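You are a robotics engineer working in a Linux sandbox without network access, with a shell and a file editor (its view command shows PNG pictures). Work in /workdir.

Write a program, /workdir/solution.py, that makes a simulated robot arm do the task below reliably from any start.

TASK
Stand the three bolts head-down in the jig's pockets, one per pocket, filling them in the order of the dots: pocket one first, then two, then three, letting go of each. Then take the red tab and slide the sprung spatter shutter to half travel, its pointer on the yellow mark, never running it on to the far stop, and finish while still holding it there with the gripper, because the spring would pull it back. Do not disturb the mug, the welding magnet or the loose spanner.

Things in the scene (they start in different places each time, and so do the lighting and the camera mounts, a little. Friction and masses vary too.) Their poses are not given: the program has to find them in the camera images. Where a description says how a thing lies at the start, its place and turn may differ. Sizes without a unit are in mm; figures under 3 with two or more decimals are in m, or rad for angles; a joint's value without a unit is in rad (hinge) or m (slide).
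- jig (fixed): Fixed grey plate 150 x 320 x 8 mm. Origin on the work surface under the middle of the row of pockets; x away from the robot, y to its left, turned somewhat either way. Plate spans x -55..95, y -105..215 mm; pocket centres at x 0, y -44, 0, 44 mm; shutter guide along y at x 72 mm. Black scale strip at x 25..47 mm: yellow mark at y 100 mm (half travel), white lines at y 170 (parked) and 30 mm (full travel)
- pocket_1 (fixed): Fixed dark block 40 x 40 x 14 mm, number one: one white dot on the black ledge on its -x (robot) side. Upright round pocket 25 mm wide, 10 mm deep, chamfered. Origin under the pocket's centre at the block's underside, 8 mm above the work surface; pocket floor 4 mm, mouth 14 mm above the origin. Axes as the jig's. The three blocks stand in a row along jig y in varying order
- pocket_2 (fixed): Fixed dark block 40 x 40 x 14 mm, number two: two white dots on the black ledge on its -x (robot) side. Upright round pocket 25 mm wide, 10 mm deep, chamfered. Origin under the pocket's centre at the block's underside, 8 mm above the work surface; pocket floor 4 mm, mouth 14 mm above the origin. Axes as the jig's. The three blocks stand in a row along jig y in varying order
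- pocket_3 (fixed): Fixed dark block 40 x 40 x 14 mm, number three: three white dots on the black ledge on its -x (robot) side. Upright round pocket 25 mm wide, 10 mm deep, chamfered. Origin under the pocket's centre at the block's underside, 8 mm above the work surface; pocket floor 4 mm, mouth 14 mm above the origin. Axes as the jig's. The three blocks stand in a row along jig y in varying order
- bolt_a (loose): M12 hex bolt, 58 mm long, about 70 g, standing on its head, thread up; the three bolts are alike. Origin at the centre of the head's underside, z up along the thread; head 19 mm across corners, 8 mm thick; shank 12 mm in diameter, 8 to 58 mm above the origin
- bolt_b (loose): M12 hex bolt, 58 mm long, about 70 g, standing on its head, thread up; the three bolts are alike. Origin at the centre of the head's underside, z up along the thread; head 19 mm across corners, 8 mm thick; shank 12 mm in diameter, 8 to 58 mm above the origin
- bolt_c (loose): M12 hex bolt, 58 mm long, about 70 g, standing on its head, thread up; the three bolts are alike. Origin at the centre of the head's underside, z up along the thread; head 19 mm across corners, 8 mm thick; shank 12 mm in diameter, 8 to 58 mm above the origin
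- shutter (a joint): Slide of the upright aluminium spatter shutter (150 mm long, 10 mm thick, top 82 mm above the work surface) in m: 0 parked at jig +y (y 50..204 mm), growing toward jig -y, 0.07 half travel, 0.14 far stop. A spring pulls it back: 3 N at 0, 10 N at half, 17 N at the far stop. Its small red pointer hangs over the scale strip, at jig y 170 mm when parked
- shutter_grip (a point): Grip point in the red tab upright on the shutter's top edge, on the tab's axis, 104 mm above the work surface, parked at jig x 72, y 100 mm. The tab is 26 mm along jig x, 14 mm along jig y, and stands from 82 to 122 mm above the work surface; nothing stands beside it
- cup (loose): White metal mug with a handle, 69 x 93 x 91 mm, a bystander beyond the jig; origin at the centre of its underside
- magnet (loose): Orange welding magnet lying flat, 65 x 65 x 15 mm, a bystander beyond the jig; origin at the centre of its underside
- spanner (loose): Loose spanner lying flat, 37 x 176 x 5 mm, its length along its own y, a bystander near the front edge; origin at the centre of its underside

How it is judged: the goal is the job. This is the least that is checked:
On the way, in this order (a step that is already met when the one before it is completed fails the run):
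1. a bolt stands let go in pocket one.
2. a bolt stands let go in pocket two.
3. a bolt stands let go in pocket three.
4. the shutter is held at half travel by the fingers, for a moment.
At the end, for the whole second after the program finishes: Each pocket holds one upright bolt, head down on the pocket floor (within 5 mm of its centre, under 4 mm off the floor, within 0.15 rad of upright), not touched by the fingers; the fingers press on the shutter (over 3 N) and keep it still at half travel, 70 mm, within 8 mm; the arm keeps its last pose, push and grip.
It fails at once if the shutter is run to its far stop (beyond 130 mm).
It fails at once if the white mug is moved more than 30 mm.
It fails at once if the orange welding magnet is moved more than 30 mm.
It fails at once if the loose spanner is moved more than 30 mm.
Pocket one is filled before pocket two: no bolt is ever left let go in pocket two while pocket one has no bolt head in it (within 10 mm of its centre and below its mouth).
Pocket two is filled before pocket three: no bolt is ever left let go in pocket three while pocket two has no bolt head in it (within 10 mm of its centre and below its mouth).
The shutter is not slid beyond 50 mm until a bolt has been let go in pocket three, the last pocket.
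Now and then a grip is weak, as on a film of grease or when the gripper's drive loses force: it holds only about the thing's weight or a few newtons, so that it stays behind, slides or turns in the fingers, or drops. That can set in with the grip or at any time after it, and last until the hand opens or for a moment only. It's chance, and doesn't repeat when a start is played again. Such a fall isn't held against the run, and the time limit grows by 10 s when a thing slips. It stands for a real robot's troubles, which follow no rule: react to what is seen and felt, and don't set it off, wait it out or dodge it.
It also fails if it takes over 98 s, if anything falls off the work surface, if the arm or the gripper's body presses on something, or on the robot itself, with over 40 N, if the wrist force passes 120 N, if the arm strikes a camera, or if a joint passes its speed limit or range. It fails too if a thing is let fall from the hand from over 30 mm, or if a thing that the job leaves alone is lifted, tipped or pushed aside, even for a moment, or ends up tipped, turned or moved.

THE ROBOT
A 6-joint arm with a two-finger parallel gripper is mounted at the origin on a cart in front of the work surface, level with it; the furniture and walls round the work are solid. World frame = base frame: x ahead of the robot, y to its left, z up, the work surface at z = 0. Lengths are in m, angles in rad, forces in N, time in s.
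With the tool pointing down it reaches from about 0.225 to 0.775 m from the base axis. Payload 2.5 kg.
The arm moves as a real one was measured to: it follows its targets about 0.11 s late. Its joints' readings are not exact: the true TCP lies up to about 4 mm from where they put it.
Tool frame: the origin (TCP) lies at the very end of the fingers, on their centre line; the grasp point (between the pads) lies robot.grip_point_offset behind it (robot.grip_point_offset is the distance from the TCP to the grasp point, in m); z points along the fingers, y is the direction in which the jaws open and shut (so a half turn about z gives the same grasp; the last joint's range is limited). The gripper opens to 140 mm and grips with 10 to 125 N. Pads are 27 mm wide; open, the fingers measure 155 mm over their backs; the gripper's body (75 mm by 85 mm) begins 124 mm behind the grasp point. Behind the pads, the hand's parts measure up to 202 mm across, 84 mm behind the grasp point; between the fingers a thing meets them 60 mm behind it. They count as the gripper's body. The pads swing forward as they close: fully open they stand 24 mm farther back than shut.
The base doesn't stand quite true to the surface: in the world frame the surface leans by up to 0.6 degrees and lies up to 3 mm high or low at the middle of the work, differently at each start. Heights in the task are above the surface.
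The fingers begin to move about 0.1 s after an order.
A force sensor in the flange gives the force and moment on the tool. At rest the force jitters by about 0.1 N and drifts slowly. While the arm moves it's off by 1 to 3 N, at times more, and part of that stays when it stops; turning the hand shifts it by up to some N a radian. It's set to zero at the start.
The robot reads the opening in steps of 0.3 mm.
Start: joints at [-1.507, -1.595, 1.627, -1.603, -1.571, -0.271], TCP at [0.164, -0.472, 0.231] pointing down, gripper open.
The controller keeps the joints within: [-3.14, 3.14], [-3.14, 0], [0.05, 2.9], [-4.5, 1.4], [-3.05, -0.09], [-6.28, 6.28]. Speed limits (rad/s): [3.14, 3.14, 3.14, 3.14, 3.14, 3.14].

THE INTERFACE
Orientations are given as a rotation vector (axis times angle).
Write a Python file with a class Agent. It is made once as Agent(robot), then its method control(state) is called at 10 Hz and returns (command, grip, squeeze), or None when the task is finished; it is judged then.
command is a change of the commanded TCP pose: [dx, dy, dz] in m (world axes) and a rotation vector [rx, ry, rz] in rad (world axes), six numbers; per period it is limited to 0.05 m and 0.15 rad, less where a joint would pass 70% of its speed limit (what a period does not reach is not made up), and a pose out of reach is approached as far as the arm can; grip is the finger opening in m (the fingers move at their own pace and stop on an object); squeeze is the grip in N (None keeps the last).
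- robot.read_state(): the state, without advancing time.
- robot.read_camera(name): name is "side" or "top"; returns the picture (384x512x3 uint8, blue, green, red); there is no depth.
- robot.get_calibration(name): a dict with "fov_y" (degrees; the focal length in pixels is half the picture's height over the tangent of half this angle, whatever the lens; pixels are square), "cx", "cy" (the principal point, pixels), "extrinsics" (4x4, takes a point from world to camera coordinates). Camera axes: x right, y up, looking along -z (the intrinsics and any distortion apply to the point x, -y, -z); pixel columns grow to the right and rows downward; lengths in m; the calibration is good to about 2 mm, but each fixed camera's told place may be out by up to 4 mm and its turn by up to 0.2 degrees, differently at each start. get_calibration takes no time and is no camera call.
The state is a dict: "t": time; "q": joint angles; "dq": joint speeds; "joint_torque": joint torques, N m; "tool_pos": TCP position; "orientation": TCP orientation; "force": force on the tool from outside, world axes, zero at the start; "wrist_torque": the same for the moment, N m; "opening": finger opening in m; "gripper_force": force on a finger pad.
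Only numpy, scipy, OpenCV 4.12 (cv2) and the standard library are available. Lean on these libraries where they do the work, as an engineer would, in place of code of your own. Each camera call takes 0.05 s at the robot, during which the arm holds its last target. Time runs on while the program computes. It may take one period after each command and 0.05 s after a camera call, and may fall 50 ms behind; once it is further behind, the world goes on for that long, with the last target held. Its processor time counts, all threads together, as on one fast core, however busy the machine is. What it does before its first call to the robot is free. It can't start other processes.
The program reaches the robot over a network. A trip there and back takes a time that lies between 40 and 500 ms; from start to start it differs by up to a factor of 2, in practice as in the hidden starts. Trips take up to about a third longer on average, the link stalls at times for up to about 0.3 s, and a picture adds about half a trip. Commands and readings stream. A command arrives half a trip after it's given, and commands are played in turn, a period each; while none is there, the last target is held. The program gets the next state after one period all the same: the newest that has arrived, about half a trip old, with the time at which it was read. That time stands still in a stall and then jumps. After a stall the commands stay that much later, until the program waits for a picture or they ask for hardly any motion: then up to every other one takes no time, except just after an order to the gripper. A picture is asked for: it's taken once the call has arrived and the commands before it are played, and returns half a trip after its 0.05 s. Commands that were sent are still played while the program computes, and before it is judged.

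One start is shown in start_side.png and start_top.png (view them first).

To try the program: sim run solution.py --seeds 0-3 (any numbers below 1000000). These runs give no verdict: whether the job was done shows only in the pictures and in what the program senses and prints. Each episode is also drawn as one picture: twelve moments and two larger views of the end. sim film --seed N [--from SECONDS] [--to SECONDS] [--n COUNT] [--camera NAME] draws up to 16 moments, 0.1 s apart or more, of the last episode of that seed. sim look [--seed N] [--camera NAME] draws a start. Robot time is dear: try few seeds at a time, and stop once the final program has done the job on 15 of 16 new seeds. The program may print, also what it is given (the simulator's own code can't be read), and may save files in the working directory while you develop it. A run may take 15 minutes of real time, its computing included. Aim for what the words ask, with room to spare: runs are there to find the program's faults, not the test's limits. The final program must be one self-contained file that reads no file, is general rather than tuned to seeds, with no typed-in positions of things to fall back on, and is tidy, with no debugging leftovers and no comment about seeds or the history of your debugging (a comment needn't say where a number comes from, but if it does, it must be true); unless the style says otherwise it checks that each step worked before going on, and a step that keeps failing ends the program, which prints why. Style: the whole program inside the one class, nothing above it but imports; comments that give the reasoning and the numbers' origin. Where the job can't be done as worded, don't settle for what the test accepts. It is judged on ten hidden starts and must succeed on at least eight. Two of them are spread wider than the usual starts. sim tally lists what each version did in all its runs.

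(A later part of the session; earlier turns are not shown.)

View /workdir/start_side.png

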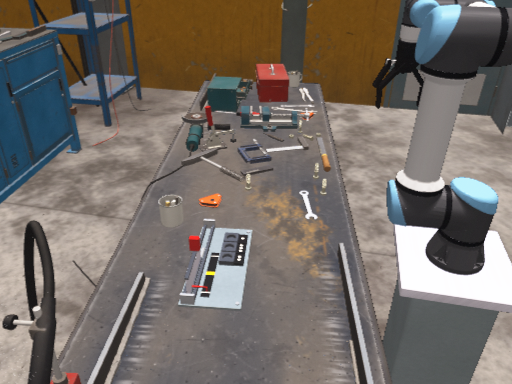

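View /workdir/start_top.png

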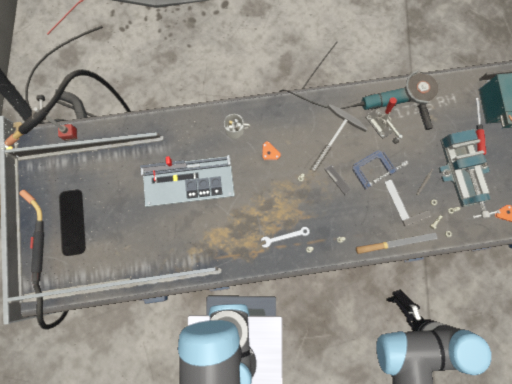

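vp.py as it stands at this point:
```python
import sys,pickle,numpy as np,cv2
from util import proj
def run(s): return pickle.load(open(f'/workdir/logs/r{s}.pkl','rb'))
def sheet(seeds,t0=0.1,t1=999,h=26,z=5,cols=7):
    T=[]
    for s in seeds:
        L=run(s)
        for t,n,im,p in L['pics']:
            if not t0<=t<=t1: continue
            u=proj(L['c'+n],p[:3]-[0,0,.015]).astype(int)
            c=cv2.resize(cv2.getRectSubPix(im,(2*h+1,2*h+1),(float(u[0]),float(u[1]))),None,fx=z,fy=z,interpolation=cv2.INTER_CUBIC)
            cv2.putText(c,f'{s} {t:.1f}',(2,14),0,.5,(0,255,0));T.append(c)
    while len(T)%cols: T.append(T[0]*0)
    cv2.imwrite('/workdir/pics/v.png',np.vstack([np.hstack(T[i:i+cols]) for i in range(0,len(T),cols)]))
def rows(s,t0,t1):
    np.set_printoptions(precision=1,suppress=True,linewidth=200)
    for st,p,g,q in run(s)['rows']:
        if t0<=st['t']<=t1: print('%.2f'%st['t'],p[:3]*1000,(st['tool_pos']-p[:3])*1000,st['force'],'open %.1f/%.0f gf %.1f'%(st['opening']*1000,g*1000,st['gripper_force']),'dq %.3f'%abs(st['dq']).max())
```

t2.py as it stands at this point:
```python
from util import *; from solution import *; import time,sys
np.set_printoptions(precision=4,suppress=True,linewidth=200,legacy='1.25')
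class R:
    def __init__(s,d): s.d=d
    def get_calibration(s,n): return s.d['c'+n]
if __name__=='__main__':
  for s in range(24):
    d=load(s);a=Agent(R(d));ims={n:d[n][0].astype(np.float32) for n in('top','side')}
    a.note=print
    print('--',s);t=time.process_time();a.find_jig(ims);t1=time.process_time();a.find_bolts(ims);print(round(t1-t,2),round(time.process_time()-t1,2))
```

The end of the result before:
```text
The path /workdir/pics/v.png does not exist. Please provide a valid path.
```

```bash
cd /workdir; python3 -c "
from vp import *
sheet([1],z=6,cols=6);rows(1,0,16);print();rows(1,46,53)"
```

View /workdir/pics/v.png

```text
0.00 [ 185.5 -453.4  223. ] [-21.2 -18.8   8.2] [0. 0. 0.] open 140.0/45 gf 0.0 dq 0.001
0.47 [ 206.8 -434.6  214.8] [-42.4 -37.6  16.4] [-0.8 -0.7  0.5] open 140.0/45 gf 0.0 dq 0.019
0.57 [ 228.  -415.8  206.6] [-54.5 -48.7  21. ] [-0.1 -0.   1.6] open 134.2/45 gf 0.0 dq 0.370
0.68 [ 249.2 -396.9  198.4] [-56.4 -50.5  21.8] [-0.7  0.4 -1.2] open 109.5/45 gf 0.0 dq 0.488
0.78 [ 270.4 -378.1  190.2] [-56.5 -50.7  22. ] [ 0.6  1.5 -2.2] open 84.4/45 gf 0.0 dq 0.525
0.88 [ 291.7 -359.3  182. ] [-56.5 -50.8  22. ] [ 0.2  1.1 -0.2] open 59.3/45 gf 0.0 dq 0.550
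0.97 [ 312.9 -340.4  173.8] [-56.5 -50.8  22. ] [ 2.1  0.9 -0.1] open 45.1/45 gf 0.0 dq 0.573
1.07 [ 334.1 -321.6  165.6] [-56.5 -50.8  22. ] [-0.   2.5  0.6] open 45.1/45 gf 0.0 dq 0.591
1.18 [ 355.4 -302.8  157.4] [-56.5 -50.8  22. ] [-0.4  2.  -1.5] open 45.1/45 gf 0.0 dq 0.607
1.27 [ 376.6 -283.9  149.2] [-56.6 -50.8  22. ] [1.8 3.2 0.9] open 45.1/45 gf 0.0 dq 0.618
1.38 [ 397.8 -265.1  141. ] [-56.6 -50.9  22. ] [2.2 3.3 0.8] open 45.1/45 gf 0.0 dq 0.625
1.48 [ 419.  -246.3  132.8] [-56.6 -50.9  22. ] [2.5 4.  0.7] open 45.1/45 gf 0.0 dq 0.627
1.57 [ 440.3 -227.5  124.6] [-56.6 -50.9  22. ] [ 1.1  4.4 -1.4] open 45.1/45 gf 0.0 dq 0.623
1.68 [ 461.5 -208.6  116.4] [-56.6 -50.9  22. ] [-0.   4.3  0.2] open 45.1/45 gf 0.0 dq 0.614
1.77 [ 482.7 -189.8  108.2] [-56.6 -50.9  22.1] [ 0.1  4.5 -0.2] open 45.1/45 gf 0.0 dq 0.602
1.88 [ 496.9 -177.2   95. ] [-49.6 -44.6  27.1] [1.7 5.1 1.9] open 45.1/45 gf 0.0 dq 0.587
1.98 [ 504.  -171.    76.7] [-35.5 -32.1  37.2] [1.4 5.4 0.7] open 45.1/45 gf 0.0 dq 0.563
2.08 [ 504.  -171.    53.3] [-17.2 -15.9  50.2] [2.7 5.5 0.3] open 45.1/45 gf 0.0 dq 0.405
2.17 [ 504.  -171.    37.8] [-5.4 -5.3 50.8] [3.2 7.2 0.1] open 45.1/45 gf 0.0 dq 0.437
2.27 [ 504. -171.   30.] [-0.5 -1.  38.6] [2.7 5.9 1.4] open 45.1/45 gf 0.0 dq 0.565
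2.38 [ 504. -171.   30.] [-0.1 -0.1 19. ] [1.4 6.  0.2] open 45.1/45 gf 0.0 dq 0.443
2.48 [ 504. -171.   30.] [-0.2  0.1  6. ] [ 1.1  4.9 -1.1] open 45.1/45 gf 0.0 dq 0.252
2.58 [ 504. -171.   30.] [-0.2  0.1  0.8] [ 1.   5.7 -0.5] open 45.1/45 gf 0.0 dq 0.059
2.67 [ 504. -171.   30.] [-0.1  0.   0. ] [ 1.2  5.3 -0.1] open 45.1/0 gf 0.0 dq 0.011
2.92 [ 504. -171.   30.] [ 0. -0. -0.] [0.9 5.7 0.1] open 45.1/0 gf 0.0 dq 0.000
3.02 [ 504. -171.   30.] [-0. -0.  0.] [ 0.9  5.7 -0.3] open 39.0/0 gf 0.0 dq 0.001
3.12 [ 504. -171.   30.] [ 0. -0.  0.] [1.3 5.  0.5] open 14.2/0 gf 0.1 dq 0.003
3.22 [ 504. -171.   30.] [0. 0. 0.] [1.  5.8 0.5] open 9.2/0 gf 31.4 dq 0.002
3.32 [ 504. -171.   30.] [0. 0. 0.] [0.8 5.9 0.3] open 9.2/0 gf 31.4 dq 0.000
3.42 [ 504. -171.   30.] [0. 0. 0.] [1.1 6.1 0.3] open 9.2/0 gf 31.4 dq 0.000
3.52 [ 504. -171.   30.] [0. 0. 0.] [0.9 5.8 0.2] open 9.2/0 gf 31.4 dq 0.001
3.62 [ 504. -171.   30.] [0. 0. 0.] [1.  5.9 0.2] open 9.2/0 gf 31.4 dq 0.000
3.72 [ 504. -171.   30.] [0. 0. 0.] [0.7 5.5 0.3] open 9.2/0 gf 31.4 dq 0.000
3.82 [ 504.  -171.    58.3] [  0.    0.  -28.3] [1.4 5.6 0.1] open 9.2/0 gf 31.4 dq 0.000
4.07 [ 504.  -171.    86.7] [ -0.    0.  -56.6] [ 1.8  5.9 -0.7] open 9.2/0 gf 31.3 dq 0.038
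4.17 [ 502.3 -161.4  105.6] [  1.1  -9.2 -64. ] [ 0.5  5.4 -3.2] open 9.2/0 gf 31.3 dq 0.576
4.27 [ 499.  -142.2  115. ] [  5.1 -28.8 -47.6] [ 1.9  4.5 -0.8] open 9.2/0 gf 31.3 dq 0.699
4.37 [ 494.  -113.5  115. ] [  9.7 -53.7 -23.3] [1.9 3.5 1.6] open 9.2/0 gf 31.3 dq 0.525
4.47 [489.  -84.7 115. ] [ 12.4 -69.6  -7.5] [ 1.1  4.  -0.2] open 9.2/0 gf 31.3 dq 0.284
4.57 [484.1 -56.  115. ] [ 13.7 -75.9  -1. ] [2.5 4.1 0.3] open 9.2/0 gf 31.3 dq 0.414
4.67 [479.1 -27.2 115. ] [ 13.7 -76.8  -0.1] [ 2.   4.3 -1.6] open 9.2/0 gf 31.3 dq 0.474
4.77 [474.1   1.5 115. ] [ 13.7 -76.8  -0. ] [ 1.5  4.8 -0.5] open 9.2/0 gf 31.3 dq 0.506
4.87 [469.1  30.3 115. ] [ 13.7 -76.8   0. ] [ 1.6  5.2 -0.7] open 9.2/0 gf 31.3 dq 0.533
4.97 [464.1  59.  115. ] [ 13.7 -76.9  -0. ] [ 0.8  3.1 -0.5] open 9.2/0 gf 31.3 dq 0.559
5.07 [459.2  87.8 115. ] [ 13.7 -76.9  -0. ] [ 0.3  4.2 -0.7] open 9.2/0 gf 31.3 dq 0.582
5.17 [454.2 116.5 115. ] [ 13.7 -76.9  -0. ] [ 0.8  4.7 -0.3] open 9.2/0 gf 31.3 dq 0.601
5.27 [449.2 145.3 115. ] [ 13.7 -76.9  -0. ] [ 1.5  5.2 -2. ] open 9.2/0 gf 31.3 dq 0.618
5.37 [445.9 164.5 108. ] [ 12.1 -67.4   7. ] [ 0.7  4.6 -0.6] open 9.2/0 gf 31.3 dq 0.628
5.47 [444.2 174.   94. ] [  8.8 -48.3  20.9] [ 0.8  5.4 -0.6] open 9.2/0 gf 31.3 dq 0.628
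5.57 [444.2 174.   73. ] [  4.6 -23.6  39.1] [3.  6.6 1. ] open 9.2/0 gf 31.3 dq 0.466
5.67 [444.2 174.   59. ] [ 1.7 -7.6 43.7] [ 1.   5.5 -0. ] open 9.2/0 gf 31.3 dq 0.344
5.77 [444.2 174.   52. ] [ 0.6 -1.1 34.5] [ 0.9  6.1 -0.4] open 9.2/0 gf 31.3 dq 0.520
5.87 [444.2 174.   52. ] [-0.  -0.1 17. ] [ 1.4  5.3 -1.2] open 9.2/0 gf 31.3 dq 0.421
5.97 [444.2 174.   52. ] [-0.3 -0.   5.4] [-0.3  5.2 -1.5] open 9.2/0 gf 31.3 dq 0.242
6.07 [444.2 174.   52. ] [-0.3 -0.   0.7] [ 1.5  5.  -0.8] open 9.2/0 gf 31.3 dq 0.057
6.17 [444.2 174.   51. ] [-0.1 -0.   1. ] [ 0.9  4.9 -0.7] open 9.2/0 gf 31.3 dq 0.010
6.41 [444.2 174.   50. ] [-0.1 -0.   1.9] [ 0.6  5.1 -0.5] open 9.2/0 gf 31.3 dq 0.001
6.51 [444.2 174.   49. ] [-0.  -0.   2.5] [ 1.4  5.  -0.4] open 9.2/0 gf 31.3 dq 0.021
6.61 [444.2 174.   48. ] [-0.  -0.   2.6] [ 1.3  5.4 -0.8] open 9.2/0 gf 31.3 dq 0.029
6.71 [444.2 174.   47. ] [-0.1 -0.   2.6] [0.7 5.2 0.1] open 9.2/0 gf 31.3 dq 0.029
6.81 [444.2 174.   46. ] [-0.1 -0.   2.6] [ 1.5  5.7 -0.7] open 9.2/0 gf 31.3 dq 0.029
6.91 [444.2 174.   45. ] [-0.1  0.   2.6] [ 1.1  5.4 -0.5] open 9.2/0 gf 31.3 dq 0.029
7.01 [444.2 174.   44. ] [-0.1 -0.   2.6] [ 1.7  5.1 -0.2] open 9.2/0 gf 31.3 dq 0.028
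7.11 [444.2 174.   43. ] [-0.1 -0.   2.6] [ 1.4  5.6 -0.2] open 9.2/0 gf 31.3 dq 0.030
7.21 [444.2 174.   42. ] [-0.1 -0.   2.6] [ 0.9  4.7 -0.4] open 9.2/0 gf 31.3 dq 0.030
7.31 [444.2 174.   41. ] [-0.1 -0.   2.6] [0.8 5.1 0.1] open 9.2/0 gf 31.3 dq 0.029
7.41 [444.2 174.   40. ] [-0.1 -0.   2.6] [0.8 4.5 0.1] open 9.2/0 gf 31.3 dq 0.029
7.51 [444.2 174.   39. ] [-0.1 -0.   2.6] [0.3 4.8 0.1] open 9.2/0 gf 31.3 dq 0.030
7.61 [444.2 174.   38. ] [-0.1 -0.   2.6] [ 0.6  5.4 -0.4] open 9.2/0 gf 31.3 dq 0.030
7.71 [444.2 174.   37. ] [-0.1 -0.   2.6] [ 1.3  5.2 -0.2] open 9.2/0 gf 31.3 dq 0.028
7.81 [444.2 174.   36. ] [-0.1 -0.   2.6] [1.4 5.3 0.2] open 9.2/0 gf 31.3 dq 0.030
7.91 [444.2 174.   36. ] [0.6 0.1 2.3] [-1.   4.4 16.8] open 9.2/0 gf 32.8 dq 0.035
8.01 [444.2 174.   36. ] [1.3 0.1 2.1] [-3.2  4.3 29.7] open 9.2/0 gf 33.9 dq 0.033
8.11 [444.2 174.   36. ] [1.6 0.2 2. ] [-4.5  4.  33.8] open 9.2/0 gf 34.2 dq 0.006
8.21 [444.2 174.   36. ] [1.6 0.2 2. ] [-5.   4.1 33.9] open 9.2/0 gf 34.2 dq 0.001
8.31 [444.2 174.   36. ] [1.6 0.2 2. ] [-4.8  4.2 34.2] open 9.2/0 gf 34.2 dq 0.001
8.41 [444.2 174.   36. ] [1.7 0.2 2. ] [-4.9  4.2 34. ] open 9.2/0 gf 34.2 dq 0.001
8.51 [444.2 174.   36. ] [1.6 0.2 2. ] [-4.8  3.9 34.2] open 9.2/0 gf 34.2 dq 0.001
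8.61 [444.2 174.   36. ] [1.6 0.2 2. ] [-4.8  4.1 34.2] open 9.2/0 gf 34.2 dq 0.000
8.71 [444.2 174.   36. ] [1.6 0.2 2. ] [-4.8  3.9 34. ] open 9.2/0 gf 34.2 dq 0.000
8.81 [444.2 174.   36. ] [1.7 0.2 2. ] [-4.7  4.4 34.1] open 9.2/0 gf 34.2 dq 0.001
8.91 [444.2 174.   36. ] [1.6 0.2 2. ] [-4.8  4.  33.8] open 9.2/0 gf 34.2 dq 0.001
9.01 [444.2 174.   36. ] [1.6 0.2 2. ] [-5.   4.  34.1] open 9.2/0 gf 34.2 dq 0.001
9.11 [444.2 174.   36. ] [1.6 0.2 2. ] [-4.7  3.8 34. ] open 9.2/0 gf 34.2 dq 0.001
9.21 [444.2 174.   36. ] [1.6 0.2 2. ] [-5.1  4.  34. ] open 9.2/0 gf 34.2 dq 0.001
9.31 [444.2 174.   36. ] [1.6 0.2 2. ] [-4.8  4.2 34. ] open 9.2/0 gf 34.2 dq 0.001
9.41 [444.2 174.   62.3] [  1.6   0.2 -24.3] [-4.7  4.2 34.4] open 9.2/0 gf 34.2 dq 0.001
9.66 [444.2 174.   88.7] [  1.6   0.2 -50.6] [-4.4  3.9 32. ] open 9.2/0 gf 34.1 dq 0.037
9.76 [447.8 166.8 106.2] [ -4.    7.1 -59.1] [ 0.8  4.8 -2.6] open 9.2/0 gf 31.3 dq 0.577
9.86 [454.8 152.4 115. ] [-10.4  21.6 -44.2] [ 1.4  4.8 -1.1] open 9.2/0 gf 31.3 dq 0.697
9.96 [465.4 130.7 115. ] [-19.2  40.3 -21.6] [ 0.2  5.6 -1. ] open 9.2/0 gf 31.3 dq 0.528
10.06 [472.5 116.3 105.5] [-21.5  45.1   2.6] [1.3 6.9 0.5] open 9.2/0 gf 31.3 dq 0.296
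10.16 [476.  109.1  86.5] [-16.9  35.7  27.6] [0.4 4.9 1.1] open 9.2/0 gf 31.3 dq 0.428
10.26 [476.  109.1  67.5] [-8.2 17.9 43.4] [2.  4.2 1.8] open 9.2/0 gf 31.3 dq 0.335
10.36 [476.  109.1  58. ] [-2.3  5.8 40.3] [2.5 4.2 0.7] open 9.2/0 gf 31.3 dq 0.446
10.46 [476.  109.1  58. ] [-0.1  0.8 22.2] [ 2.2  4.8 -0.2] open 9.2/0 gf 31.3 dq 0.497
10.56 [476.  109.1  58. ] [-0.3  0.1  7.2] [ 1.1  4.4 -2.4] open 9.2/0 gf 31.3 dq 0.310
10.66 [476.  109.1  58. ] [-0.3 -0.   1. ] [ 1.1  5.  -1. ] open 9.2/0 gf 31.3 dq 0.075
10.76 [476.  109.1  57. ] [-0.2 -0.   1. ] [ 0.9  4.9 -0.9] open 9.2/0 gf 31.3 dq 0.013
11.00 [476.  109.1  56. ] [-0.1 -0.   1.9] [ 1.4  4.6 -0.6] open 9.2/0 gf 31.3 dq 0.002
11.10 [476.  109.1  55. ] [-0.   0.   2.5] [ 1.3  5.  -0.4] open 9.2/0 gf 31.3 dq 0.021
11.20 [476.  109.1  54. ] [-0.   0.   2.6] [ 1.4  4.8 -0.4] open 9.2/0 gf 31.3 dq 0.028
11.30 [476.  109.1  53. ] [-0.1  0.   2.6] [ 1.   4.7 -0.9] open 9.2/0 gf 31.3 dq 0.027
11.40 [476.  109.1  52. ] [-0.1  0.   2.6] [ 1.6  4.8 -0.5] open 9.2/0 gf 31.3 dq 0.028
11.50 [476.  109.1  51. ] [-0.1  0.   2.6] [ 1.5  4.7 -0.5] open 9.2/0 gf 31.3 dq 0.028
11.60 [476.  109.1  50. ] [-0.1  0.   2.6] [ 1.2  5.1 -0.5] open 9.2/0 gf 31.3 dq 0.028
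11.70 [476.  109.1  49. ] [-0.1  0.   2.6] [ 1.   4.5 -0.9] open 9.2/0 gf 31.3 dq 0.028
11.80 [476.  109.1  48. ] [-0.1  0.   2.6] [ 1.   4.7 -1. ] open 9.2/0 gf 31.3 dq 0.028
11.90 [476.  109.1  47. ] [-0.1  0.   2.6] [ 1.1  4.9 -0.5] open 9.2/0 gf 31.3 dq 0.029
12.00 [476.  109.1  46. ] [-0.1  0.   2.6] [ 1.6  4.  -1. ] open 9.2/0 gf 31.3 dq 0.029
12.10 [476.  109.1  45. ] [-0.1  0.   2.6] [ 1.5  4.8 -0.9] open 9.2/0 gf 31.3 dq 0.029
12.20 [476.  109.1  44. ] [-0.1  0.   2.6] [ 1.3  5.1 -0.8] open 9.2/0 gf 31.3 dq 0.028
12.30 [476.  109.1  43. ] [-0.1  0.   2.6] [1.2 5.2 0.1] open 9.2/0 gf 31.3 dq 0.028
12.40 [476.  109.1  42. ] [-0.1  0.   2.6] [ 1.1  4.4 -0. ] open 9.2/0 gf 31.3 dq 0.028
12.50 [476.  109.1  41. ] [-0.1  0.   2.6] [0.8 5.2 0.3] open 9.2/0 gf 31.3 dq 0.029
12.60 [476.  109.1  40. ] [-0.1  0.   2.6] [0.8 5.3 0.6] open 9.2/0 gf 31.3 dq 0.029
12.70 [476.  109.1  40. ] [ 0.4 -0.   2.1] [-1.6  5.4 14.2] open 9.2/0 gf 32.4 dq 0.035
12.80 [476.  109.1  40. ] [ 1.  -0.   1.8] [-3.9  5.5 26.1] open 9.2/0 gf 33.5 dq 0.032
12.90 [476.  109.1  40. ] [ 1.3 -0.   1.8] [-4.6  5.7 29.6] open 9.2/0 gf 33.9 dq 0.006
13.00 [476.  109.1  40. ] [ 1.4 -0.   1.8] [-4.9  5.2 29.6] open 9.2/0 gf 33.9 dq 0.001
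13.10 [476.  109.1  40. ] [ 1.4 -0.   1.8] [-4.9  5.2 29.6] open 9.2/0 gf 33.9 dq 0.001
13.20 [476.  109.1  40. ] [ 1.4 -0.   1.8] [-5.1  5.1 29.7] open 9.2/0 gf 33.9 dq 0.000
13.30 [476.  109.1  40. ] [ 1.4 -0.   1.8] [-5.2  5.6 29.8] open 9.2/0 gf 33.9 dq 0.001
13.40 [476.  109.1  40. ] [ 1.4 -0.   1.8] [-5.   5.4 29.8] open 9.2/0 gf 33.9 dq 0.001
13.50 [476.  109.1  40. ] [ 1.4 -0.   1.8] [-5.1  5.3 29.7] open 9.2/0 gf 33.9 dq 0.001
13.60 [476.  109.1  40. ] [ 1.4 -0.   1.8] [-4.9  5.5 29.8] open 9.2/0 gf 33.9 dq 0.001
13.70 [476.  109.1  40. ] [ 1.4 -0.   1.8] [-5.1  5.5 29.5] open 9.2/0 gf 33.9 dq 0.001
13.80 [476.  109.1  40. ] [ 1.4 -0.   1.8] [-5.   5.6 29.7] open 9.2/0 gf 33.9 dq 0.001
13.90 [476.  109.1  40. ] [ 1.4 -0.   1.8] [-5.   5.7 29.6] open 9.2/0 gf 33.9 dq 0.001
14.00 [476.  109.1  40. ] [ 1.4 -0.   1.8] [-4.8  5.5 29.7] open 9.2/0 gf 33.9 dq 0.002
14.10 [476.  109.1  40. ] [ 1.4 -0.   1.8] [-5.4  5.7 29.7] open 9.2/0 gf 33.9 dq 0.001
14.20 [476.  109.1  40. ] [ 1.4 -0.   1.8] [-4.9  5.6 29.5] open 9.2/30 gf 33.9 dq 0.001
14.45 [476.  109.1  40. ] [ 1.4 -0.   1.8] [-5.4  5.3 29.8] open 9.2/30 gf 33.9 dq 0.001
14.55 [476.  109.1  40. ] [ 1.  -0.   1.4] [ 0.6  5.8 -0.5] open 14.9/30 gf 0.0 dq 0.029
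14.65 [476.  109.1  40. ] [0.  0.  0.1] [1.3 5.2 0.4] open 29.8/30 gf 0.0 dq 0.004
14.75 [476.  109.1  40. ] [ 0. -0.  0.] [1.5 5.3 0.3] open 29.8/30 gf 0.0 dq 0.001
14.85 [476.  109.1  40. ] [-0. -0.  0.] [1.1 5.6 0.6] open 29.8/30 gf 0.0 dq 0.001
14.95 [476.  109.1  40. ] [-0. -0.  0.] [1.4 5.6 0.4] open 29.8/30 gf 0.0 dq 0.001
15.05 [476.  109.1  63.3] [ -0.   -0.  -23.3] [1.  5.9 0.3] open 29.8/30 gf 0.0 dq 0.001
15.15 [476.  109.1  86.7] [ -0.1   0.  -46.6] [ 1.4  5.4 -0.6] open 29.8/30 gf 0.0 dq 0.033
15.25 [476.  109.1 102.2] [ -0.5  -0.  -52.6] [ 1.   5.3 -2.8] open 29.8/30 gf 0.0 dq 0.501
15.35 [476.  109.1 110. ] [  0.1  -0.  -39.1] [2.1 4.3 0.1] open 29.8/30 gf 0.0 dq 0.608
15.45 [484.1  81.6 109.2] [ -7.7  27.5 -18.3] [0.5 4.5 0.7] open 29.8/45 gf 0.0 dq 0.462
15.69 [492.2  54.1 108.3] [-16.   54.9   1.4] [ 0.6  6.4 -0.6] open 29.8/45 gf 0.0 dq 0.032
15.79 [500.3  26.6 107.5] [-20.6  70.8   2.2] [ 0.5  7.4 -0.6] open 35.9/45 gf 0.0 dq 0.437
15.89 [508.4  -0.9 106.7] [-21.2  73.5   2.3] [ 0.6  5.6 -1.4] open 45.1/45 gf 0.0 dq 0.537
15.99 [516.5 -28.4 105.8] [-21.3  73.8   2.3] [0.7 4.7 0. ] open 45.1/45 gf 0.0 dq 0.533

46.04 [528.2 173.5 135.8] [-20.  -53.8   9.3] [1.9 4.4 0.4] open 45.1/45 gf 0.0 dq 0.454
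46.14 [531.1 181.2 117.5] [-14.3 -38.7  27.6] [ 1.5  5.9 -0.4] open 45.1/45 gf 0.0 dq 0.433
46.24 [531.1 181.2  99.2] [ -6.8 -19.   42.1] [1.3 6.4 1.5] open 45.1/45 gf 0.0 dq 0.311
46.34 [531.1 181.2  90. ] [-1.9 -6.1 39. ] [ 1.7  5.7 -0.4] open 45.1/45 gf 0.0 dq 0.377
46.44 [531.1 181.2  90. ] [-0.2 -0.9 21.5] [0.3 7.4 0.1] open 45.1/45 gf 0.0 dq 0.435
46.54 [531.1 181.2  90. ] [-0.2 -0.1  7. ] [ 1.1  5.2 -0.4] open 45.1/45 gf 0.0 dq 0.274
46.64 [531.1 181.2  90. ] [-0.3 -0.   0.9] [ 0.6  4.2 -0.5] open 45.1/45 gf 0.0 dq 0.067
46.74 [531.1 181.2  90. ] [-0.1 -0.   0.1] [1.1 5.  0.4] open 45.1/0 gf 0.0 dq 0.012
46.84 [531.1 181.2  90. ] [-0. -0. -0.] [1.3 5.1 0.4] open 45.1/0 gf 0.0 dq 0.003
46.94 [531.1 181.2  90. ] [-0.  0.  0.] [0.8 5.2 0.6] open 39.0/0 gf 0.0 dq 0.001
47.04 [531.1 181.2  90. ] [-0.   0.2  0. ] [-1.2 12.1  1.6] open 14.2/0 gf 1.4 dq 0.025
47.14 [531.1 181.2  90. ] [-0.1  0.4  0.3] [-1.9  7.3  5. ] open 11.9/0 gf 60.4 dq 0.001
47.24 [531.1 181.2  90. ] [-0.1  0.4  0.3] [-1.7  7.2  5.1] open 11.9/0 gf 60.4 dq 0.001
47.34 [531.1 181.2  90. ] [-0.1  0.4  0.3] [-1.6  7.2  4.9] open 11.9/0 gf 60.4 dq 0.001
47.44 [531.1 181.2  90. ] [-0.1  0.4  0.3] [-1.9  7.3  5. ] open 11.9/0 gf 60.4 dq 0.001
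47.54 [531.1 181.2  90. ] [-0.1  0.4  0.3] [-2.   7.3  5.2] open 11.9/0 gf 60.4 dq 0.000
47.64 [531.1 181.2  90. ] [-0.1  0.4  0.3] [-1.7  7.3  5. ] open 11.9/0 gf 60.4 dq 0.001
47.74 [532.6 175.6  90. ] [-1.6  5.9  0.3] [-1.7  7.2  4.9] open 11.9/0 gf 60.4 dq 0.001
47.99 [534.1 170.1  90. ] [-3.1 11.5  0.3] [-1.7  7.3  4.8] open 11.9/0 gf 60.4 dq 0.005
48.09 [535.6 164.5  90. ] [-4.  14.8  0.3] [-1.   8.4  4.9] open 11.9/0 gf 60.4 dq 0.079
48.19 [537.1 159.   90. ] [-4.1 15.5  0.3] [-0.4  9.5  4.2] open 11.9/0 gf 60.4 dq 0.100
48.29 [538.6 153.4  90. ] [-4.1 15.6  0.2] [-1.6 10.4  4.9] open 11.9/0 gf 60.4 dq 0.103
48.39 [540.1 147.9  90. ] [-4.1 15.7  0.2] [-1.6 11.4  4. ] open 11.9/0 gf 60.4 dq 0.103
48.49 [541.6 142.3  90. ] [-4.1 15.8  0.2] [-2.  11.4  4.3] open 11.9/0 gf 60.4 dq 0.103
48.59 [543.1 136.8  90. ] [-4.1 15.8  0.2] [-1.2 11.8  4.7] open 11.9/0 gf 60.4 dq 0.103
48.69 [544.6 131.2  90. ] [-4.2 15.9  0.2] [-1.6 12.7  3.4] open 11.9/0 gf 60.3 dq 0.103
48.79 [546.1 125.7  90. ] [-4.2 16.   0.2] [-0.7 12.7  4. ] open 11.9/0 gf 60.3 dq 0.102
48.89 [547.6 120.1  90. ] [-4.2 16.1  0.2] [-1.2 13.3  4.3] open 11.9/0 gf 60.3 dq 0.102
48.99 [548.6 116.4  90. ] [-3.7 14.3  0.2] [-1.2 14.3  4.1] open 11.9/0 gf 60.3 dq 0.101
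49.09 [549.1 114.6  90. ] [-2.7 10.7  0.2] [-1.  14.6  4.5] open 11.9/0 gf 60.3 dq 0.100
49.19 [549.1 114.6  90. ] [-1.4  6.   0.2] [-0.8 14.7  3.5] open 11.9/0 gf 60.3 dq 0.074
49.29 [549.1 114.6  90. ] [-0.5  2.9  0.2] [-0.9 15.6  3.8] open 11.9/0 gf 60.3 dq 0.041
49.39 [549.1 114.6  90. ] [-0.2  1.7  0.2] [-0.8 14.8  3.2] open 11.9/0 gf 60.3 dq 0.009
49.49 [549.1 114.6  90. ] [-0.1  1.5  0.2] [-0.6 15.2  3. ] open 11.9/0 gf 60.3 dq 0.002
49.59 [549.1 114.6  90. ] [-0.1  1.5  0.2] [-0.9 14.9  2.9] open 11.9/0 gf 60.3 dq 0.001
49.69 [549.1 114.6  90. ] [-0.1  1.5  0.2] [-0.7 15.2  3. ] open 11.9/0 gf 60.3 dq 0.001
49.79 [549.1 114.6  90. ] [-0.1  1.5  0.2] [-1.  15.1  3. ] open 11.9/0 gf 60.3 dq 0.001
49.89 [549.1 114.6  90. ] [-0.1  1.5  0.2] [-1.  15.   3.1] open 11.9/0 gf 60.3 dq 0.001
49.99 [549.1 114.6  90. ] [-0.1  1.5  0.2] [-0.8 15.1  3. ] open 11.9/0 gf 60.3 dq 0.001
50.09 [549.1 114.6  90. ] [-0.1  1.5  0.2] [-0.6 15.1  3.3] open 11.9/0 gf 60.3 dq 0.001
50.19 [549.1 114.6  90. ] [-0.1  1.5  0.2] [-1.  14.9  3.2] open 11.9/0 gf 60.3 dq 0.001
50.29 [549.1 114.6  90. ] [-0.1  1.5  0.2] [-1.1 15.1  3.1] open 11.9/0 gf 60.3 dq 0.001
50.39 [549.1 114.6  90. ] [-0.1  1.5  0.2] [-0.4 15.   3.5] open 11.9/0 gf 60.3 dq 0.001
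50.49 [549.1 114.6  90. ] [-0.1  1.5  0.2] [-0.7 15.1  3.4] open 11.9/0 gf 60.3 dq 0.001
50.59 [549.1 114.6  90. ] [-0.1  1.5  0.2] [-1.1 14.7  3.2] open 11.9/0 gf 60.3 dq 0.000
50.69 [549.1 114.6  90. ] [-0.1  1.5  0.2] [-0.9 15.1  3.4] open 11.9/0 gf 60.3 dq 0.000
```

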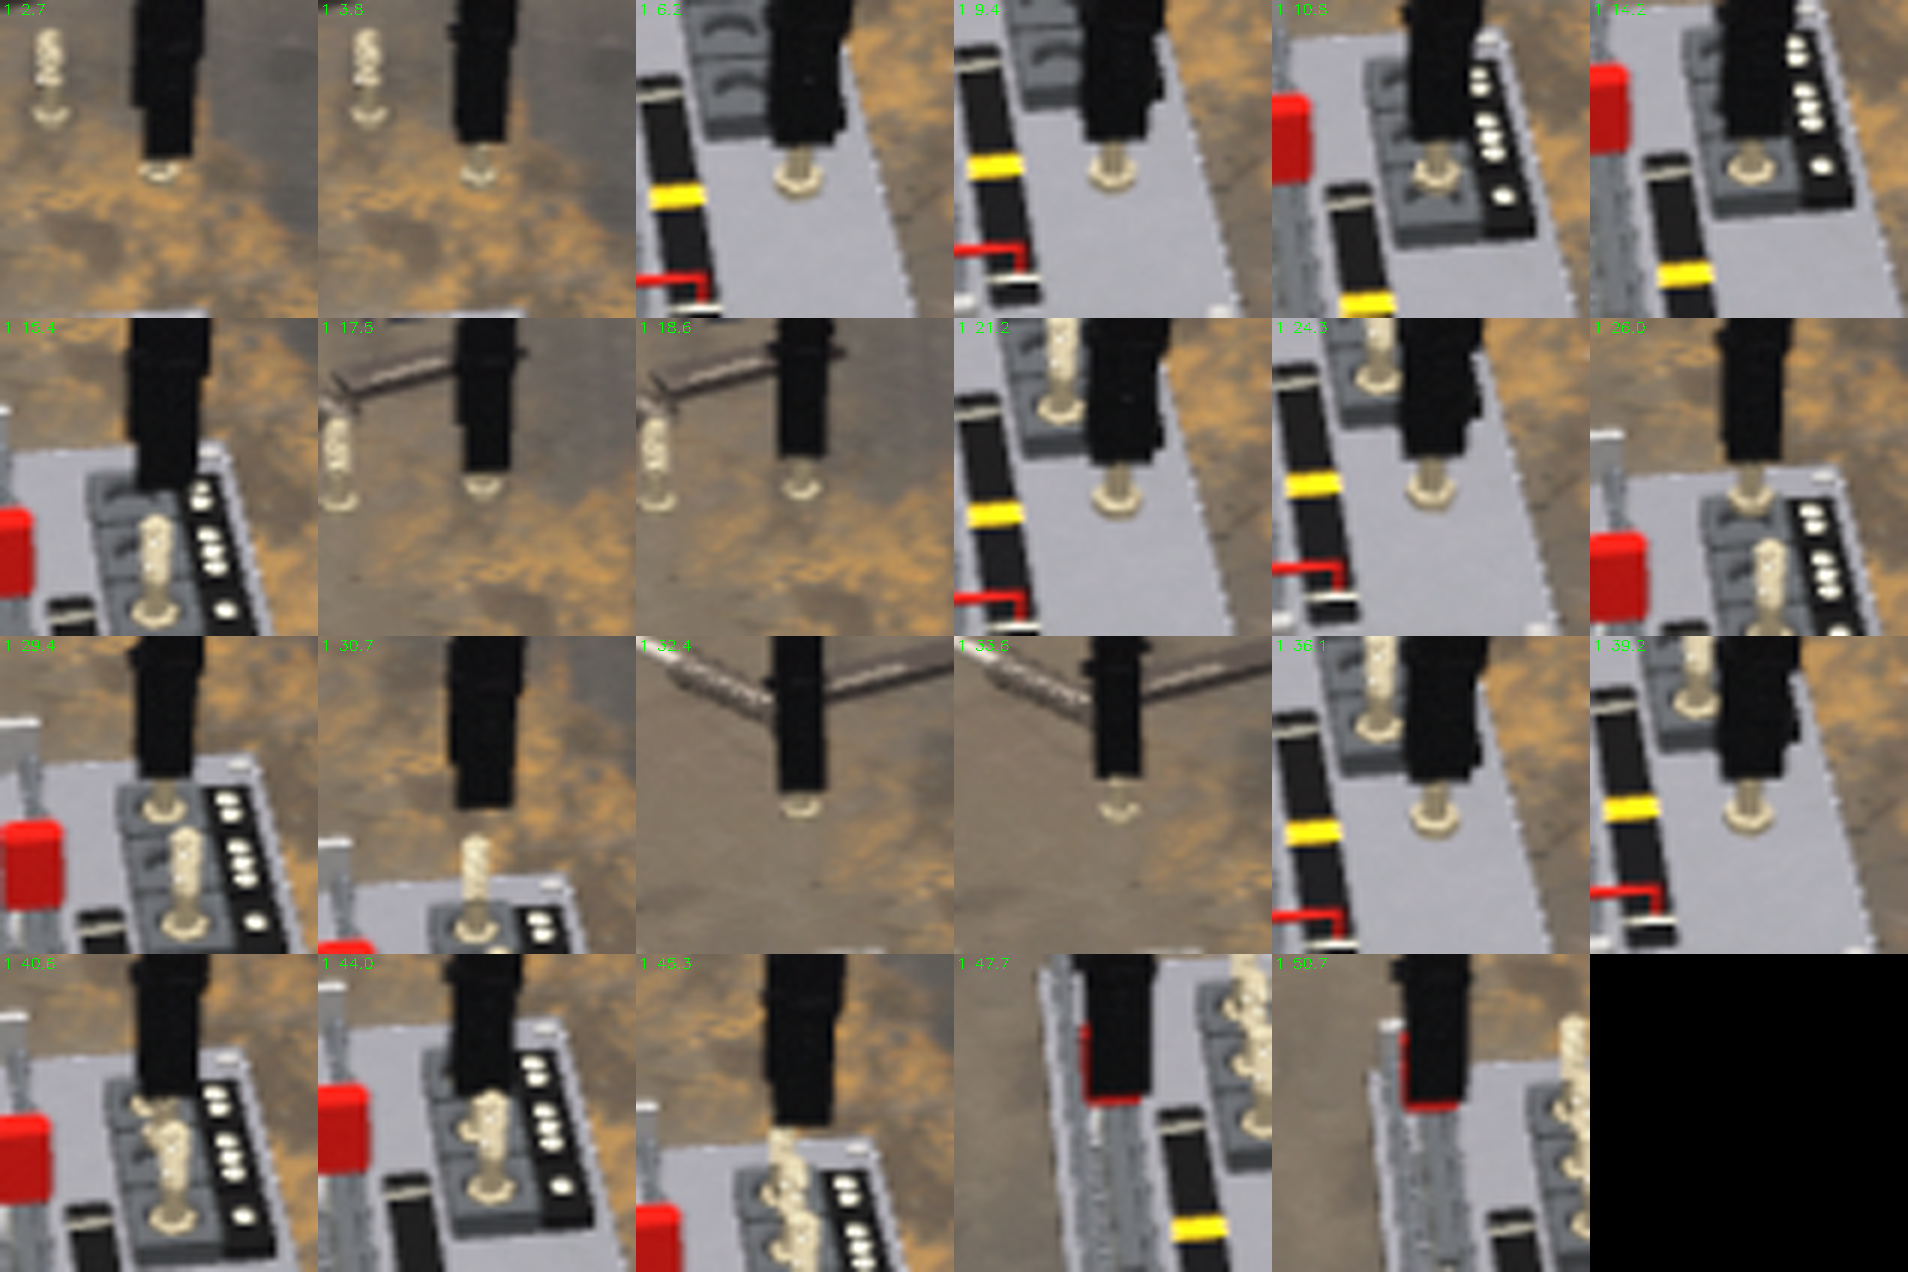

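```bash
cd /workdir; cat > t3.py <<'E'
from t2 import *
from vp import run
def feat(im,ref):
    b,g,r=cv2.split(im/ref*100)
    return np.clip(np.minimum(2.2*(g-.55*r-.45*b),r-b),0,25)
T=[]
for s in range(24):
    d=load(s);a=Agent(R(d));ims={n:d[n][0].astype(np.float32) for n in('top','side')}
    a.find_jig(ims);B=a.find_bolts(ims)
    o=[];row=[]
    for n in ims:
        plate=np.median(a.sample(n,ims[n],a.placed(a.jig,a.box(range(-40,15,5),range(90,190,5),[8]))),0)
        bench=np.median(a.sample(n,ims[n],a.box(range(350,750,10),range(-450,450,10),[0])),0)
        bolt=np.mean([a.sample(n,ims[n],b+a.box([0],[0],range(35,55,3))) for b in B],(0,1))
        o+=[n,bench.round(),(plate/bench*bench[1]/plate[1]*100).round(),(bolt/bench*100).round()]
        f=feat(ims[n],bench)
        row.append(f[100:280,130:400] if n=='top' else f[140:320,130:400])
    T.append(np.hstack(row));print(s,*o)
cv2.imwrite('pics/b.png',(np.vstack([np.hstack(T[i:i+3]) for i in range(0,24,3)])*10).astype(np.uint8))
E
python3 t3.py
```

View /workdir/pics/b.png

```text
0 top [116. 129. 135.] [109. 100.  93.] [167. 168. 163.] side [ 94. 102. 112.] [113. 100.  88.] [195. 204. 192.]
1 top [110. 126. 131.] [114. 100.  91.] [169. 166. 161.] side [ 98. 113. 124.] [120. 100.  91.] [161. 170. 165.]
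2 top [118. 128. 133.] [108. 100.  91.] [164. 166. 162.] side [102. 110. 120.] [111. 100.  86.] [188. 193. 182.]
3 top [117. 128. 134.] [110. 100.  94.] [172. 173. 168.] side [ 98. 107. 118.] [114. 100.  91.] [166. 175. 166.]
4 top [108. 117. 121.] [110. 100.  92.] [173. 175. 170.] side [103. 111. 120.] [114. 100.  88.] [174. 183. 174.]
5 top [110. 117. 120.] [112. 100.  94.] [168. 171. 167.] side [ 98. 102. 110.] [119. 100.  91.] [188. 198. 188.]
6 top [106. 114. 118.] [110. 100.  93.] [163. 167. 163.] side [82. 88. 95.] [115. 100.  87.] [191. 203. 193.]
7 top [109. 118. 123.] [109. 100.  93.] [170. 173. 168.] side [106. 112. 122.] [111. 100.  88.] [177. 187. 176.]
8 top [114. 122. 125.] [112. 100.  94.] [163. 168. 166.] side [100. 107. 115.] [111. 100.  90.] [167. 182. 175.]
9 top [109. 116. 121.] [111. 100.  93.] [166. 170. 165.] side [104. 112. 121.] [116. 100.  89.] [183. 190. 180.]
10 top [120. 133. 141.] [110. 100.  92.] [165. 162. 155.] side [103. 117. 127.] [113. 100.  91.] [160. 168. 163.]
11 top [112. 122. 128.] [110. 100.  90.] [166. 169. 164.] side [ 91. 100. 111.] [114. 100.  84.] [208. 210. 196.]
12 top [106. 116. 121.] [111. 100.  94.] [168. 171. 166.] side [ 89.  96. 106.] [116. 100.  91.] [186. 197. 185.]
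13 top [114. 123. 127.] [108. 100.  92.] [163. 166. 162.] side [ 96. 103. 113.] [112. 100.  86.] [185. 197. 186.]
14 top [119. 131. 138.] [108. 100.  91.] [167. 167. 160.] side [ 91. 102. 115.] [112. 100.  87.] [183. 189. 176.]
15 top [113. 121. 126.] [108. 100.  90.] [159. 163. 159.] side [ 99. 107. 116.] [113. 100.  83.] [181. 191. 181.]
16 top [119. 128. 132.] [109. 100.  94.] [164. 167. 164.] side [106. 113. 124.] [113. 100.  90.] [166. 179. 171.]
17 top [106. 114. 115.] [110. 100.  91.] [159. 164. 163.] side [ 88.  95. 104.] [104. 100.  86.] [181. 200. 194.]
18 top [111. 123. 129.] [110. 100.  91.] [168. 169. 163.] side [ 98. 109. 121.] [114. 100.  87.] [181. 189. 176.]
19 top [114. 121. 125.] [106. 100.  91.] [161. 166. 163.] side [ 88.  94. 102.] [106. 100.  86.] [176. 190. 184.]
20 top [103. 113. 118.] [111. 100.  93.] [162. 166. 162.] side [101. 109. 119.] [116. 100.  90.] [122. 130. 125.]
21 top [106. 114. 119.] [110. 100.  93.] [164. 169. 164.] side [105. 114. 126.] [114. 100.  89.] [179. 185. 173.]
22 top [107. 116. 119.] [109. 100.  90.] [167. 170. 166.] side [86. 91. 96.] [113. 100.  84.] [177. 190. 183.]
23 top [124. 136. 141.] [108. 100.  95.] [156. 161. 159.] side [ 77.  90. 102.] [116. 100.  88.] [236. 234. 210.]
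```

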